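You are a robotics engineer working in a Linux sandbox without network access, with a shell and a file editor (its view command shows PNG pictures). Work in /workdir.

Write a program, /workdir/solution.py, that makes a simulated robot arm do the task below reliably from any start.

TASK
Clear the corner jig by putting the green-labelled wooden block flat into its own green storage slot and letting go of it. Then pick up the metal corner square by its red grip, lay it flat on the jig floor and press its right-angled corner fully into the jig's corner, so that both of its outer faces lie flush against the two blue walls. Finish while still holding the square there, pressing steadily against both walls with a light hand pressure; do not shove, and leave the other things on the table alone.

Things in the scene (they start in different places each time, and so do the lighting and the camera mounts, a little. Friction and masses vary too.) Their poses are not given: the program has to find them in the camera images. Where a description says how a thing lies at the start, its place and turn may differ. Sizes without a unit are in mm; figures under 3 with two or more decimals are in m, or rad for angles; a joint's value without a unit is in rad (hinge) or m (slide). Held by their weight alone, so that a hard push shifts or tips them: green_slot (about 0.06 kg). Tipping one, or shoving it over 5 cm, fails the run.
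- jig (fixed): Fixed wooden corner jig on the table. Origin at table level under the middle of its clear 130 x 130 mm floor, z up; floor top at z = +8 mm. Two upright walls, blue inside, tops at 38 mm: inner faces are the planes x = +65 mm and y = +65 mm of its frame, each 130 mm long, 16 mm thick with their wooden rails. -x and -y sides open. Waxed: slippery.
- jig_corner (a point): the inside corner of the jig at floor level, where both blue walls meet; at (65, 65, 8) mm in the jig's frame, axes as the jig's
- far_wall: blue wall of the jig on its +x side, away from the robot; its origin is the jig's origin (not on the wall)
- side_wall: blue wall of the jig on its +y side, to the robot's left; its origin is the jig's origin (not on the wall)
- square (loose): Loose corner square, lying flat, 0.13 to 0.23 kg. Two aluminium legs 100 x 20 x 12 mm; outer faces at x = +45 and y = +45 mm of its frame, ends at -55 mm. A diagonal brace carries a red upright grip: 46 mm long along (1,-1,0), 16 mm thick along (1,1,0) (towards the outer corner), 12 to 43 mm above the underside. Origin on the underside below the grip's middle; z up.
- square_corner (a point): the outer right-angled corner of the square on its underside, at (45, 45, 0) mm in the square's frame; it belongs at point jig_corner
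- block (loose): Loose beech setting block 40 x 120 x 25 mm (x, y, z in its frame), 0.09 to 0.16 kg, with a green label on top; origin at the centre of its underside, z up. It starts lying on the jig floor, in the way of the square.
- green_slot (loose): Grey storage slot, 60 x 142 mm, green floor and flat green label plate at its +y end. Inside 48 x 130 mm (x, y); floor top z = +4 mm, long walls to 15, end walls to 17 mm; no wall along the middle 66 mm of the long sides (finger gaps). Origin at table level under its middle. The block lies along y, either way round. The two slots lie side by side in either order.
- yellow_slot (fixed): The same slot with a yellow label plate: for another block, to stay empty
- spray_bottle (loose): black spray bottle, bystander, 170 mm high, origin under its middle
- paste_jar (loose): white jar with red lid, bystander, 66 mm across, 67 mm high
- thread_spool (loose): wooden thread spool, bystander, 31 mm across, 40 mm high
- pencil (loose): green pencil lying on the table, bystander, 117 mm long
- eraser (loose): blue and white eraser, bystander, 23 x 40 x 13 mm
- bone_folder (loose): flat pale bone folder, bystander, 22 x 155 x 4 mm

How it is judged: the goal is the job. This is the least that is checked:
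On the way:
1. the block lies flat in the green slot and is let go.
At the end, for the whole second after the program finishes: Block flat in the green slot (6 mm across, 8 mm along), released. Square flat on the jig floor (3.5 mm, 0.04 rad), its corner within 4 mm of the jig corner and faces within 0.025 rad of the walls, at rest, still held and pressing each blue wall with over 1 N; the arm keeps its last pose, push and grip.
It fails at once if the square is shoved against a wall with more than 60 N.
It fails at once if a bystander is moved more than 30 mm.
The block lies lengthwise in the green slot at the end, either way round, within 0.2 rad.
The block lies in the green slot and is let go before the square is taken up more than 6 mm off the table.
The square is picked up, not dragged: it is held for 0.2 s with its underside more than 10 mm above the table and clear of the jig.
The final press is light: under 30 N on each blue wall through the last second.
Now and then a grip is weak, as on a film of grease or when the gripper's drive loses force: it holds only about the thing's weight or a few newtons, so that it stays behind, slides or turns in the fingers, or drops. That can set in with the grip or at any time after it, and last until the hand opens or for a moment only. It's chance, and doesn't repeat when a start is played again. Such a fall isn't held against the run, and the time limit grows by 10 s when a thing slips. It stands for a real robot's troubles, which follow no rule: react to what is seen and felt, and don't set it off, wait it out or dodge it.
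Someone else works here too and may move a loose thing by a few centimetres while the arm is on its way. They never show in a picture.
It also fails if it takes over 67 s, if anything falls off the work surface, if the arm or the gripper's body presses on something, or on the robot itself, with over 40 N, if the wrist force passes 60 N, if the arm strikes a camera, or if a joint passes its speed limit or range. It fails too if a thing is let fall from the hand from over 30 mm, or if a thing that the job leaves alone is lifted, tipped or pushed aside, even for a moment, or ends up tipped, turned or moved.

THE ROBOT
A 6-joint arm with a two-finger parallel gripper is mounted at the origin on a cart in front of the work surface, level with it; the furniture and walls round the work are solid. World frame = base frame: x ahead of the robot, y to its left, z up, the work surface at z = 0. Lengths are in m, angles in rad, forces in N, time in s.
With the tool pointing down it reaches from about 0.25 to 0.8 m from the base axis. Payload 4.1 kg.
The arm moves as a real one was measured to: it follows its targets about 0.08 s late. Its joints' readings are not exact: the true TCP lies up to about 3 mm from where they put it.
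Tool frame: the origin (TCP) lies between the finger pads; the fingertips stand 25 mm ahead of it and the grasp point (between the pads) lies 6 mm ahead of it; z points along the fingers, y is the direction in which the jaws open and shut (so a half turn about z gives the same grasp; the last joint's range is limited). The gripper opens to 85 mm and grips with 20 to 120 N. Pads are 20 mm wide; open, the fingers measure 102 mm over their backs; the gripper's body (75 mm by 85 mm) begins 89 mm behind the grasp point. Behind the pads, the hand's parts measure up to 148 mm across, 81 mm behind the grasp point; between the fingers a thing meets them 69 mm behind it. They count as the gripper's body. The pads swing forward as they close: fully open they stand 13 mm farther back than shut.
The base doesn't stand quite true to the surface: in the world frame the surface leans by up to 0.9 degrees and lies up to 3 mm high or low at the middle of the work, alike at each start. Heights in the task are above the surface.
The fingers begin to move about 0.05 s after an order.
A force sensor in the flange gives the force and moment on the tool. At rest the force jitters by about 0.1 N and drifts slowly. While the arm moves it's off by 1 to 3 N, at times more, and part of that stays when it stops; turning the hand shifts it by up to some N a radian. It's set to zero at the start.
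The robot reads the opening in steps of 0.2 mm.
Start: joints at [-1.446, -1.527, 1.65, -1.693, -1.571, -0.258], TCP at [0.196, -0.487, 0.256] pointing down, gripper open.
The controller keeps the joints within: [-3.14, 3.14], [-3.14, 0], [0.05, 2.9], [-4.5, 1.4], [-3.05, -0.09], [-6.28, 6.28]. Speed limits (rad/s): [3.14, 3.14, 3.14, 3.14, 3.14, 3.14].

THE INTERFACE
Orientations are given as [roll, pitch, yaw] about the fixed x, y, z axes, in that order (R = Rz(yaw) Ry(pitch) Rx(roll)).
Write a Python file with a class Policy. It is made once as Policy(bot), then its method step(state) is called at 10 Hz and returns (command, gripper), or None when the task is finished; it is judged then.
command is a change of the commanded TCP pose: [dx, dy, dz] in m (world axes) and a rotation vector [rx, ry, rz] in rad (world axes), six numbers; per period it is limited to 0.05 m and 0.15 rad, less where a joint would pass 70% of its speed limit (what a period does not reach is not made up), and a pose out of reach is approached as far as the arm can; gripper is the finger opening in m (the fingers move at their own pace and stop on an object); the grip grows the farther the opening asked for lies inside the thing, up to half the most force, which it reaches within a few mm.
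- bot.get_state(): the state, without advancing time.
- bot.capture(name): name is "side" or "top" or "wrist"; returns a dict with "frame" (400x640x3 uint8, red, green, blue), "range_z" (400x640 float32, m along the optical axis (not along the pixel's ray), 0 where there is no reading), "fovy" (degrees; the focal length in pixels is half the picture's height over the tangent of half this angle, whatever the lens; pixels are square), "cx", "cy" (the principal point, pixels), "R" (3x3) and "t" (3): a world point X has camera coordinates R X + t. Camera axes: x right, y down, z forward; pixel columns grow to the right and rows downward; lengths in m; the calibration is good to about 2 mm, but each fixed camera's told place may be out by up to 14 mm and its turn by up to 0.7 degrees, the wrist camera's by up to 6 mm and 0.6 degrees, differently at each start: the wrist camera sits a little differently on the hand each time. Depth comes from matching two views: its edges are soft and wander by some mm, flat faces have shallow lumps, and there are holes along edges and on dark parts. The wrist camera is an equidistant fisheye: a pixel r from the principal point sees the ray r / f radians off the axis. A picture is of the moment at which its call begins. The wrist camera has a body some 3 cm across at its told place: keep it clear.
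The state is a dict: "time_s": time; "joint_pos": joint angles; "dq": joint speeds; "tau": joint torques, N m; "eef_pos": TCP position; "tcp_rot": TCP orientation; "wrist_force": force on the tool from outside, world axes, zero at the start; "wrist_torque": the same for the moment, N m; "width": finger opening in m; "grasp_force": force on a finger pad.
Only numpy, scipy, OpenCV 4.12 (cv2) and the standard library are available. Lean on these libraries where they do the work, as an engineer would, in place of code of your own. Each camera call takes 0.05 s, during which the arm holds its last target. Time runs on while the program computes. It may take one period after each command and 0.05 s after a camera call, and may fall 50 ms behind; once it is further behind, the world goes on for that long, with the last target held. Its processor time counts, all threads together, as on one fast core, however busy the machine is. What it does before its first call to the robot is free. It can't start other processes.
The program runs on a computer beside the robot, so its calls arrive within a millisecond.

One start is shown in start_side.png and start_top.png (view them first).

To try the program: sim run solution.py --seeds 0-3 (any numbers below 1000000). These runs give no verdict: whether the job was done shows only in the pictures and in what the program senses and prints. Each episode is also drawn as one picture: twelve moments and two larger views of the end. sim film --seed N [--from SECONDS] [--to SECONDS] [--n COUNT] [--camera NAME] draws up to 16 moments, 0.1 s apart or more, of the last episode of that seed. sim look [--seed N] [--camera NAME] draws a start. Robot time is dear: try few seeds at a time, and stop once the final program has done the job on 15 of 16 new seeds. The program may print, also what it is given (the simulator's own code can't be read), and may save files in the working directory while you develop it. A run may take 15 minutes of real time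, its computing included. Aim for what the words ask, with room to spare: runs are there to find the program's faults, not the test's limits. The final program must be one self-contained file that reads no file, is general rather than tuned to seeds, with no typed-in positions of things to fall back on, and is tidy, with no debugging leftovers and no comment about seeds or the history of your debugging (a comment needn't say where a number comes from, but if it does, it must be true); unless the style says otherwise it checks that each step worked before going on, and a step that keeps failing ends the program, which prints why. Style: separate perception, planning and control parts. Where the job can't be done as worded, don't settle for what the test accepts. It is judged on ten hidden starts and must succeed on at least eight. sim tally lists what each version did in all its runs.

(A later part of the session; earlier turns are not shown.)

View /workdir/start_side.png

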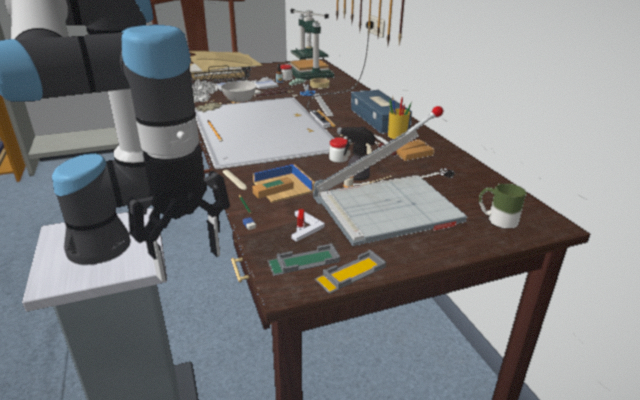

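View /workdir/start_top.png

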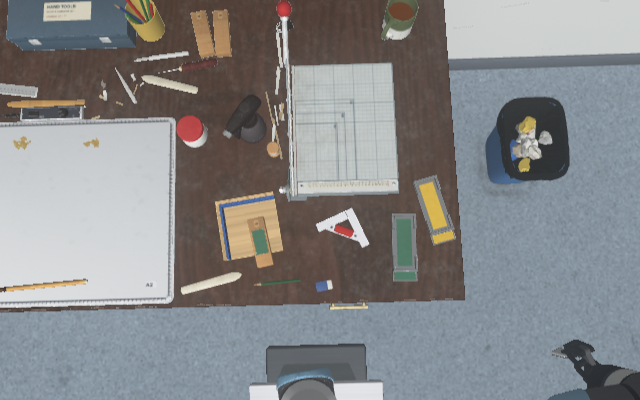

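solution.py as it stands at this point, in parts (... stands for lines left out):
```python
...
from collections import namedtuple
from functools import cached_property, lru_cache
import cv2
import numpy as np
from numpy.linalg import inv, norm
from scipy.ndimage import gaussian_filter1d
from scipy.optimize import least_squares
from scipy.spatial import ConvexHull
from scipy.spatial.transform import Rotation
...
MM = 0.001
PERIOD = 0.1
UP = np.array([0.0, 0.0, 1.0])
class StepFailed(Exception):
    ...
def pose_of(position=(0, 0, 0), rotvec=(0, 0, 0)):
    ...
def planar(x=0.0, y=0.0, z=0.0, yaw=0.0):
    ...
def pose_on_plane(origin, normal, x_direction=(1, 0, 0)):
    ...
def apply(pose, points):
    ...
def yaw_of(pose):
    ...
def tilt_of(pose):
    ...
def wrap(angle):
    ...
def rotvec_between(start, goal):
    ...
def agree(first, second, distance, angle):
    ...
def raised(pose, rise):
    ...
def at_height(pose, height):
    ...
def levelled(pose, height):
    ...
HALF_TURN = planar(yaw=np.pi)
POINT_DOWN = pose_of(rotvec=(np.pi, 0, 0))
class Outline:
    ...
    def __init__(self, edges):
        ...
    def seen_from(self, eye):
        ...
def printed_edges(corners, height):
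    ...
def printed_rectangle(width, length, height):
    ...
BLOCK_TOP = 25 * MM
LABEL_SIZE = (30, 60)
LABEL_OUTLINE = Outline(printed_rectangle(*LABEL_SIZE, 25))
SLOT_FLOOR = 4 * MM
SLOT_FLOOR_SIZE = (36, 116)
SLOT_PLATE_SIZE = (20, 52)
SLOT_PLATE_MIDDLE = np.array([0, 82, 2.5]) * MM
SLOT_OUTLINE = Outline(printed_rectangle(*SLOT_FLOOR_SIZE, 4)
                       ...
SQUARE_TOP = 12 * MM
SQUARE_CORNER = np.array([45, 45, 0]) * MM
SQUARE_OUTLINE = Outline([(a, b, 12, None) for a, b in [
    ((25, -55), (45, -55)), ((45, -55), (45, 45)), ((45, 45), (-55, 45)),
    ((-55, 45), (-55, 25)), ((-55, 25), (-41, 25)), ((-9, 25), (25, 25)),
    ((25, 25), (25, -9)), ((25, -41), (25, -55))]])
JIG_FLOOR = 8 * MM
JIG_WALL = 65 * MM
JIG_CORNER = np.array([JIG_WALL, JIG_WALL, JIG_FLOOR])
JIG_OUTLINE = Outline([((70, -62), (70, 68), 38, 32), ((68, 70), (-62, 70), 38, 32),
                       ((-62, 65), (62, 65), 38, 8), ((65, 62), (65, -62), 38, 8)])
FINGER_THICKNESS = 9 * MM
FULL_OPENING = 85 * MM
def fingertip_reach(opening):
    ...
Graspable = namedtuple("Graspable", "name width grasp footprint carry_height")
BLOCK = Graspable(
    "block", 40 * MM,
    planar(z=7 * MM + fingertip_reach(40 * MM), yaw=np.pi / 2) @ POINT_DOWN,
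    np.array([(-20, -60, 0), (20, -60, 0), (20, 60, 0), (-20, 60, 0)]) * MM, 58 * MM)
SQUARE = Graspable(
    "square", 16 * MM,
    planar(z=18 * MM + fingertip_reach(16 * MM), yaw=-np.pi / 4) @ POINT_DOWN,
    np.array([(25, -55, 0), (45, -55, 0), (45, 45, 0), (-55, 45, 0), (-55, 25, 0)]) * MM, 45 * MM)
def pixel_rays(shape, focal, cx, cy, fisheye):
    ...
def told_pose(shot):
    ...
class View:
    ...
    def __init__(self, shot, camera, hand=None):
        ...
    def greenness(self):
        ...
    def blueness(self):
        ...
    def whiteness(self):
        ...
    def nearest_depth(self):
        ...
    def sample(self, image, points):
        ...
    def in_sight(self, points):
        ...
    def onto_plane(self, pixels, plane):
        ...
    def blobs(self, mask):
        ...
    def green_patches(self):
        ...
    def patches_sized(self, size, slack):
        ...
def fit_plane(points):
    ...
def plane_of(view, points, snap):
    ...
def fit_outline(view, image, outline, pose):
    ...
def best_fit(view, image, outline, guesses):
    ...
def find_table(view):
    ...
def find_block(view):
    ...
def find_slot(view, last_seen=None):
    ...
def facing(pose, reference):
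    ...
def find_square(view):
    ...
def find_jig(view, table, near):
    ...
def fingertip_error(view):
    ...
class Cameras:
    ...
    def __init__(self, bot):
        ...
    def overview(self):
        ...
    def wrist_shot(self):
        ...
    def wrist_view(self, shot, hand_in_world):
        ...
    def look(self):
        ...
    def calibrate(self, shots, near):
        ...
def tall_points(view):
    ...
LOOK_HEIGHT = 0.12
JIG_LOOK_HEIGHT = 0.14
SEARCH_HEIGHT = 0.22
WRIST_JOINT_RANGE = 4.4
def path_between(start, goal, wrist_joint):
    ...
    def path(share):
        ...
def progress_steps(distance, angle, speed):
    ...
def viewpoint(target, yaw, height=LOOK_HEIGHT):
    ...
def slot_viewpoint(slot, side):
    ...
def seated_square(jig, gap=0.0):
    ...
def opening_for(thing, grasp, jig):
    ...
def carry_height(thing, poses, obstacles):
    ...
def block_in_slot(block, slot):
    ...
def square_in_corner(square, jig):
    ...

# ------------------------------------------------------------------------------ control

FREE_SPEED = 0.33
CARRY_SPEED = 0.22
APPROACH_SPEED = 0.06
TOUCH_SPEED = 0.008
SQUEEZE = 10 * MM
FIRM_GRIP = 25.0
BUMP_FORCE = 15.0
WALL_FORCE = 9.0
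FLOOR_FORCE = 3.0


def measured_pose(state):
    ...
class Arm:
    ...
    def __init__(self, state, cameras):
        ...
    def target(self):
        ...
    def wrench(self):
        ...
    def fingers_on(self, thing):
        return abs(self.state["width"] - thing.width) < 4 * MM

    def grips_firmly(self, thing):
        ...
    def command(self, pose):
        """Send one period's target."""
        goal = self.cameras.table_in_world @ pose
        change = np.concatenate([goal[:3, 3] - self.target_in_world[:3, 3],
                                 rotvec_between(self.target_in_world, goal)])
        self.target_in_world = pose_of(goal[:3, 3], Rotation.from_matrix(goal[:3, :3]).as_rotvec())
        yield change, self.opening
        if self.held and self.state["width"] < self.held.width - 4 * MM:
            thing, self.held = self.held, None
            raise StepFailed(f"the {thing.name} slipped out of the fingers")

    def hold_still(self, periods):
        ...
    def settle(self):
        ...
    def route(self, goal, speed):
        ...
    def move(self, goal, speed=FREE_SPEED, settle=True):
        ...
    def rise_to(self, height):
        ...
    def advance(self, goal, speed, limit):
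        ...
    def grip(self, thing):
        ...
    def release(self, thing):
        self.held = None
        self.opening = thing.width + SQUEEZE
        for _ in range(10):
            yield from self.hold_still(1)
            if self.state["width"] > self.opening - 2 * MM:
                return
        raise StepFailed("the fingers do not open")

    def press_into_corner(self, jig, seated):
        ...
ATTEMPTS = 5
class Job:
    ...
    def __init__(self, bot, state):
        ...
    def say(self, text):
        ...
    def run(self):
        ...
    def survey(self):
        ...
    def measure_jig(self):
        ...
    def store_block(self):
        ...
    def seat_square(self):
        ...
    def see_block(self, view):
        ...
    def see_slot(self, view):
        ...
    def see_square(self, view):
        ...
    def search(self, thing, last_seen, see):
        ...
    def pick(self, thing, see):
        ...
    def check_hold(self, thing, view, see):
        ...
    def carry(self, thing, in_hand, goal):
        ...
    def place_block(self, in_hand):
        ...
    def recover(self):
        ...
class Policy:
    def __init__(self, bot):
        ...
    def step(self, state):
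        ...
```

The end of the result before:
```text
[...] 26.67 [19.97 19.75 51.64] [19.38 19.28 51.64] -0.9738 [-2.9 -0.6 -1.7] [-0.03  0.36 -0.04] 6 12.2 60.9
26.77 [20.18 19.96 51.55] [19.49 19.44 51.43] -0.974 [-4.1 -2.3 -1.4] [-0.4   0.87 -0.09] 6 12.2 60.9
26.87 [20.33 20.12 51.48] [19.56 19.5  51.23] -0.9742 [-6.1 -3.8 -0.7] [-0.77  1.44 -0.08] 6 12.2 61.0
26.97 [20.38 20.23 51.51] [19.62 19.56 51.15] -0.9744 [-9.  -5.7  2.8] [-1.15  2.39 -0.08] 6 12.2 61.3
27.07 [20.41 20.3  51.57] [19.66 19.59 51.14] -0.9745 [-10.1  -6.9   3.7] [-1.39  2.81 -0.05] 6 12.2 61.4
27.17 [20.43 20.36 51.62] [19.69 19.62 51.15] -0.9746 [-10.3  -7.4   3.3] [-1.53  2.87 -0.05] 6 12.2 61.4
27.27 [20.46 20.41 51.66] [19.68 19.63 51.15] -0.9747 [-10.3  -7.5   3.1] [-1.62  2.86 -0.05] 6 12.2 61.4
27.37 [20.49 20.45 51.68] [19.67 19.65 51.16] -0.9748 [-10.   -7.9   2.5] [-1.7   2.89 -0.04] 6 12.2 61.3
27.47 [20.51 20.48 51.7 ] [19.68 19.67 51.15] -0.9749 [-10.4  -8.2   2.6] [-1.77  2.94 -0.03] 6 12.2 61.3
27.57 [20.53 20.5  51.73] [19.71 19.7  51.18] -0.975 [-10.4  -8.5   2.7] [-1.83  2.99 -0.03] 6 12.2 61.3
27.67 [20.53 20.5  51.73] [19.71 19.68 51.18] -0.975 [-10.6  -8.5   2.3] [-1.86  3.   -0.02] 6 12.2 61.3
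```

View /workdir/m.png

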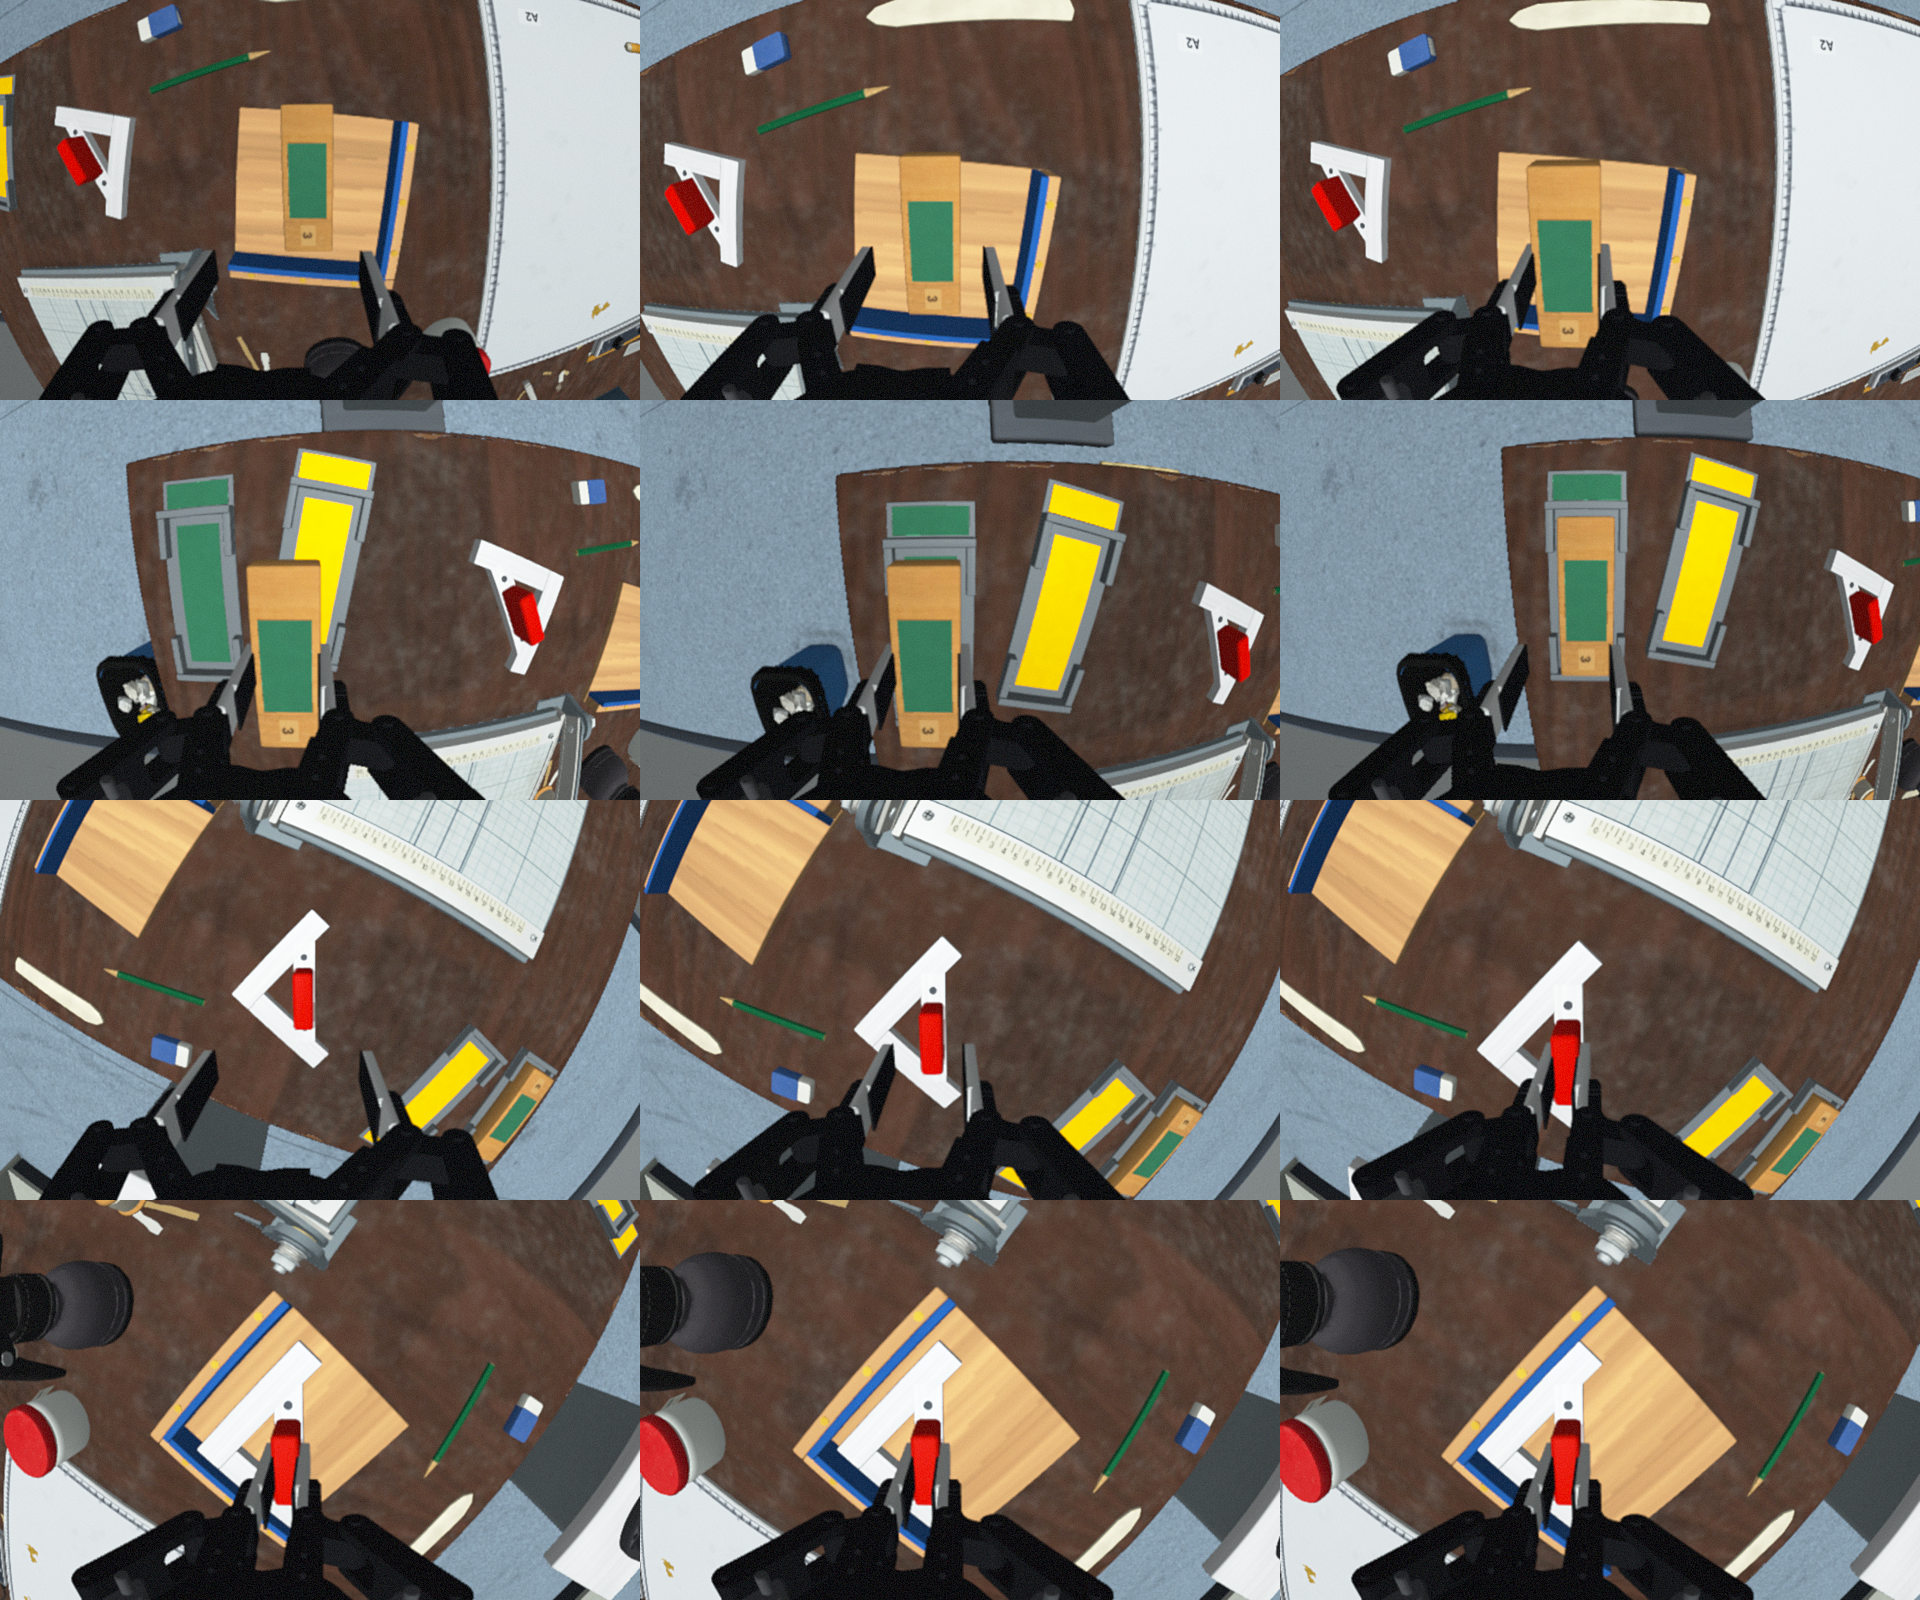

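```bash
cd /workdir; python3 - <<'E'
s=open('solution.py').read()
s=s.replace("SQUEEZE = 10 * MM\n","SQUEEZE = 13 * MM\nPAD_GIVE = 7 * MM   # the most by which a firm grip reads narrower than the thing\nRELEASE_GAP = 10 * MM\n")
s=s.replace('return abs(self.state["width"] - thing.width) < 4 * MM','return -PAD_GIVE < self.state["width"] - thing.width < 3 * MM')
s=s.replace('self.held.width - 4 * MM','self.held.width - PAD_GIVE')
s=s.replace('self.opening = thing.width + SQUEEZE','self.opening = thing.width + RELEASE_GAP')
open('solution.py','w').write(s)
E
cat > touch.py <<'E'
_mj=Job.measure_jig
def _m(s):
    yield from _mj(s)
    a=s.arm
    p=s.jig@planar(-0.01,-0.0,0)
    g=planar(s.jig[0,3]-.13,s.jig[1,3]+.0,0,yaw_of(a.target))@POINT_DOWN
    v=s.cameras.look()
    best=None
    for dx in np.arange(-.06,.061,.01):
      for dy in np.arange(-.2,.0,.01):
        c=s.jig[:3,3]+(dx,dy-.1,0);q=v.points[v.valid][::5];m=(abs(q[:,0]-c[0])<.025)&(abs(abs(q[:,1]-c[1])-.047)<.02)
        m2=(abs(q[:,0]-c[0])<.025)&(abs(q[:,1]-c[1])<.06)
        if m.sum()>100 and q[m,2].max()<.003 and q[m2,2].max()<.05: best=c
    if best is None: print('no spot');return
    g=planar(best[0],best[1],0,np.pi)@POINT_DOWN
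    yield from a.move(at_height(g,.12));yield from a.move(at_height(g,.022),.15)
    z0=a.wrench[0,2]
    for i in range(40):
        yield from a.command(raised(a.target,-.0005))
        if a.wrench[0,2]-z0>3: break
    print('TOUCH tcp z',(inv(s.cameras.table_in_world)@measured_pose(a.state))[2,3],'expected .012',s.cameras.mount_correction[2,3])
    yield from a.rise_to(.12)
Job.measure_jig=_m
E
cat solution.py tail.py touch.py > dev.py; sim run dev.py --seeds 1-4
```

```text
seed 1: ran (34.85 s, 1.15 s of it while the program computed)
  peaks (forces smoothed over 0.04 s; joint_speed as a share of its limit): {'wrist_N': 12.39, 'joint_speed': 0.42}
  printed:
       0.1 find_block ((505.5, 175.7, 8.8), 1.716, 0.0) inhand 
       0.1 find_slot ((432.8, -174.1, -6.9), 1.5338, 0.0) inhand 
       0.1 find_square ((410.9, -35.4, -6.3), -2.5694, 0.0) inhand 
      0.1 s  survey the table: done
    TOUCH tcp z 0.00962674924909137 expected .012 -0.0011821530392263479
     13.2 s  measure the jig: done
       14.6 find_block ((514.6, 160.3, 8.6), 1.7187, 0.0) inhand 
       15.4 find_block ((514.4, 160.3, 8.7), 1.7203, 0.0) inhand 
       17.8 find_block ((514.3, 160.5, 57.2), 1.7241, 0.0) inhand ((0.0, 0.2, 0.7), -0.0038, 0.0001)
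       19.6 find_block ((455.5, -99.8, 57.9), 1.5361, 0.0) inhand ((0.0, 0.2, 0.7), -0.0061, 0.0005)
       19.6 find_slot ((443.0, -190.3, 0.3), 1.568, 0.0) inhand 
       20.9 find_block ((442.8, -190.2, 30.1), 1.567, 0.0) inhand ((0.0, 0.2, 0.8), -0.0052, 0.0011)
       20.9 find_slot ((442.7, -189.6, 0.3), 1.5734, 0.0) inhand 
       23.6 find_block ((442.6, -189.7, 4.5), 1.5674, 0.0) inhand 
       23.6 find_slot ((442.8, -190.3, 0.3), 1.566, 0.0) inhand 
     23.6 s  store the block: done
       24.6 find_square ((420.6, -51.1, -0.2), -2.5666, 0.0) inhand 
       25.2 find_square ((420.5, -51.1, -0.1), -2.5667, 0.0) inhand 
       27.4 find_square ((420.3, -51.0, 44.6), -2.5647, 0.0) inhand ((0.1, 0.0, 0.4), -0.002, 0.0003)
       30.1 find_square ((540.7, 180.3, 44.7), 0.1854, 0.0) inhand ((0.1, 0.1, 0.4), -0.0027, 0.0005)
       30.8 find_square ((550.3, 194.3, 15.7), 0.1852, 0.0) inhand ((0.1, 0.1, 0.4), -0.003, 0.0012)
       33.5 find_square ((556.6, 203.1, 8.3), 0.1829, 0.0) inhand ((0.2, 0.4, 0.5), -0.0014, 0.0045)
     33.5 s  seat the square: done
    mount ((2.7, 3.1, -1.2), -0.0, 0.0032) table ((-0.0, -0.0, 0.7), -0.0, 0.0142) jig ((540.9, 180.3, 0.0), 0.1848, 0.0)
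    saved 3 5409
seed 2: ran (37.78 s, 1.18 s of it while the program computed)
  peaks (forces smoothed over 0.04 s; joint_speed as a share of its limit): {'wrist_N': 12.24, 'joint_speed': 0.52}; upsets: ['green_slot was moved 19 mm at 19.2 s']
  printed:
       0.1 find_block ((571.0, 165.5, 21.2), 1.24, 0.0) inhand 
       0.1 find_slot ((568.1, -310.1, 2.9), 1.5855, 0.0) inhand 
       0.1 find_square ((478.9, -77.3, 5.1), 1.3788, 0.0) inhand 
      0.1 s  survey the table: done
    TOUCH tcp z 0.011497706624911098 expected .012 -0.0010195175675869134
     12.7 s  measure the jig: done
       13.9 find_block ((559.4, 164.0, 8.6), 1.2244, 0.0) inhand 
       14.7 find_block ((559.2, 164.0, 8.5), 1.2287, 0.0) inhand 
       17.3 find_block ((559.0, 163.8, 57.2), 1.2262, 0.0) inhand ((0.0, -0.1, 0.7), 0.0025, 0.0002)
       19.9 find_block ((586.9, -234.9, 81.7), 1.5843, 0.0) inhand ((0.1, -0.1, 0.7), 0.0035, 0.0006)
       19.9 find_slot ((574.8, -320.6, 0.2), 1.5887, 0.0) inhand 
       21.5 find_block ((574.7, -320.5, 30.0), 1.5895, 0.0) inhand ((0.1, -0.1, 0.7), 0.0027, 0.0011)
       21.5 find_slot ((575.2, -320.5, 0.2), 1.5907, 0.0) inhand 
       24.1 find_block ((575.2, -320.3, 4.3), 1.5924, 0.0) inhand 
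       24.1 find_slot ((575.5, -320.2, 0.2), 1.5914, 0.0) inhand 
     24.1 s  store the block: done
       27.5 find_square ((468.4, -78.7, -0.2), 1.4045, 0.0) inhand 
       28.2 find_square ((468.5, -78.6, -0.1), 1.4042, 0.0) inhand 
       30.5 find_square ((468.1, -78.3, 44.5), 1.4013, 0.0) inhand ((0.0, -0.4, 0.4), 0.0029, 0.0003)
       32.6 find_square ((578.9, 168.3, 71.5), -0.1647, 0.0) inhand ((-0.1, -0.2, 0.5), 0.0041, 0.0005)
       33.7 find_square ((592.9, 178.2, 15.7), -0.1635, 0.0) inhand ((-0.2, -0.2, 0.5), 0.0037, 0.0012)
       36.4 find_square ((601.8, 184.8, 8.2), -0.1665, 0.0) inhand ((-0.2, 0.1, 0.5), 0.0045, 0.0045)
     36.4 s  seat the square: done
    mount ((4.5, -2.2, -1.0), -0.0, 0.0046) table ((0.0, 0.0, -1.3), -0.0, 0.0143) jig ((579.3, 168.3, -0.0), -0.1639, 0.0)
    saved 4 5793
seed 3: ran (15.97 s, 1.07 s of it while the program computed)
  peaks (forces smoothed over 0.04 s; joint_speed as a share of its limit): {'wrist_N': 18.32, 'joint_speed': 0.43}; upsets: ['green_slot was moved 25 mm at 1.0 s']
  printed:
       0.1 find_block ((508.8, 134.6, 16.8), 1.4681, 0.0) inhand 
       0.1 find_slot ((459.0, -225.3, 6.6), 1.6422, 0.0) inhand 
       0.1 find_square ((478.5, -112.9, 3.7), 0.0242, 0.0) inhand 
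      0.1 s  survey the table: done
    TOUCH tcp z 0.007688195212689505 expected .012 -0.0007170575339024371
     12.7 s  measure the jig: the hand bumped into something
     13.2 s  measure the jig: the hand bumped into something
     13.7 s  measure the jig: the hand bumped into something
     14.2 s  measure the jig: the hand bumped into something
     14.7 s  measure the jig: the hand bumped into something
     14.7 s  giving up: could not measure the jig in 5 attempts
    mount ((-0.2, -1.3, -0.7), -0.0, 0.0052) table ((-0.0, -0.0, 2.6), -0.0, 0.0144) jig ((544.8, 163.4, -0.0), 0.036, 0.0)
    saved 1 5448
seed 4: ran (28.6 s, 1.1 s of it while the program computed)
  peaks (forces smoothed over 0.04 s; joint_speed as a share of its limit): {'wrist_N': 18.35, 'joint_speed': 0.42}
  printed:
       0.1 find_block ((537.8, 169.0, 1.1), 1.2611, 0.0) inhand 
       0.1 find_slot ((472.3, -100.9, -12.5), 1.5233, 0.0) inhand 
       0.1 find_square ((500.2, 15.4, -13.4), 0.4148, 0.0) inhand 
      0.1 s  survey the table: done
    no spot
      5.9 s  measure the jig: done
       7.8 find_block ((544.2, 164.1, 8.5), 1.2827, 0.0) inhand 
       8.7 find_block ((544.1, 164.3, 8.5), 1.2769, 0.0) inhand 
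       11.0 find_block ((544.1, 164.4, 57.2), 1.2822, 0.0) inhand ((0.0, 0.1, 0.8), -0.0053, 0.0001)
       12.4 find_block ((495.7, -26.9, 58.0), 1.5215, 0.0) inhand ((0.1, 0.1, 0.7), -0.0037, 0.0005)
       12.4 find_slot ((482.6, -106.7, 0.3), 1.5577, 0.0) inhand 
       13.7 find_block ((482.4, -106.6, 30.1), 1.5588, 0.0) inhand ((0.1, 0.1, 0.7), -0.0049, 0.0011)
       13.7 find_slot ((482.1, -106.2, 0.3), 1.5616, 0.0) inhand 
       16.4 find_block ((482.3, -106.5, 4.4), 1.5606, 0.0) inhand 
       16.4 find_slot ((482.3, -106.8, 0.3), 1.5553, 0.0) inhand 
     16.4 s  store the block: done
       19.0 find_square ((508.2, 10.2, -0.2), 0.4157, 0.0) inhand 
       19.9 find_square ((508.0, 10.0, -0.2), 0.4166, 0.0) inhand 
       22.1 find_square ((507.9, 9.9, 44.5), 0.4194, 0.0) inhand ((-0.0, 0.0, 0.4), -0.0028, 0.0002)
       23.8 find_square ((565.4, 177.1, 68.1), -0.1603, 0.0) inhand ((0.0, 0.1, 0.5), -0.002, 0.0007)
       24.8 find_square ((579.1, 187.0, 15.7), -0.1593, 0.0) inhand ((0.0, 0.1, 0.5), -0.0024, 0.0013)
       27.2 find_square ((587.9, 192.9, 8.2), -0.1595, 0.0) inhand ((0.1, 0.5, 0.5), -0.0039, 0.0046)
     27.2 s  seat the square: done
    mount ((-0.7, -1.1, -2.9), -0.0, 0.0031) table ((0.0, 0.0, -2.7), -0.0, 0.0142) jig ((565.5, 177.1, 0.0), -0.1597, 0.0)
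    saved 2 5655
seed 1 drawn, picture: /workdir/pics/film_7_1.png
seed 2 drawn, picture: /workdir/pics/film_7_2.png
seed 3 drawn, picture: /workdir/pics/film_7_3.png
seed 4 drawn, picture: /workdir/pics/film_7_4.png
4 run
```

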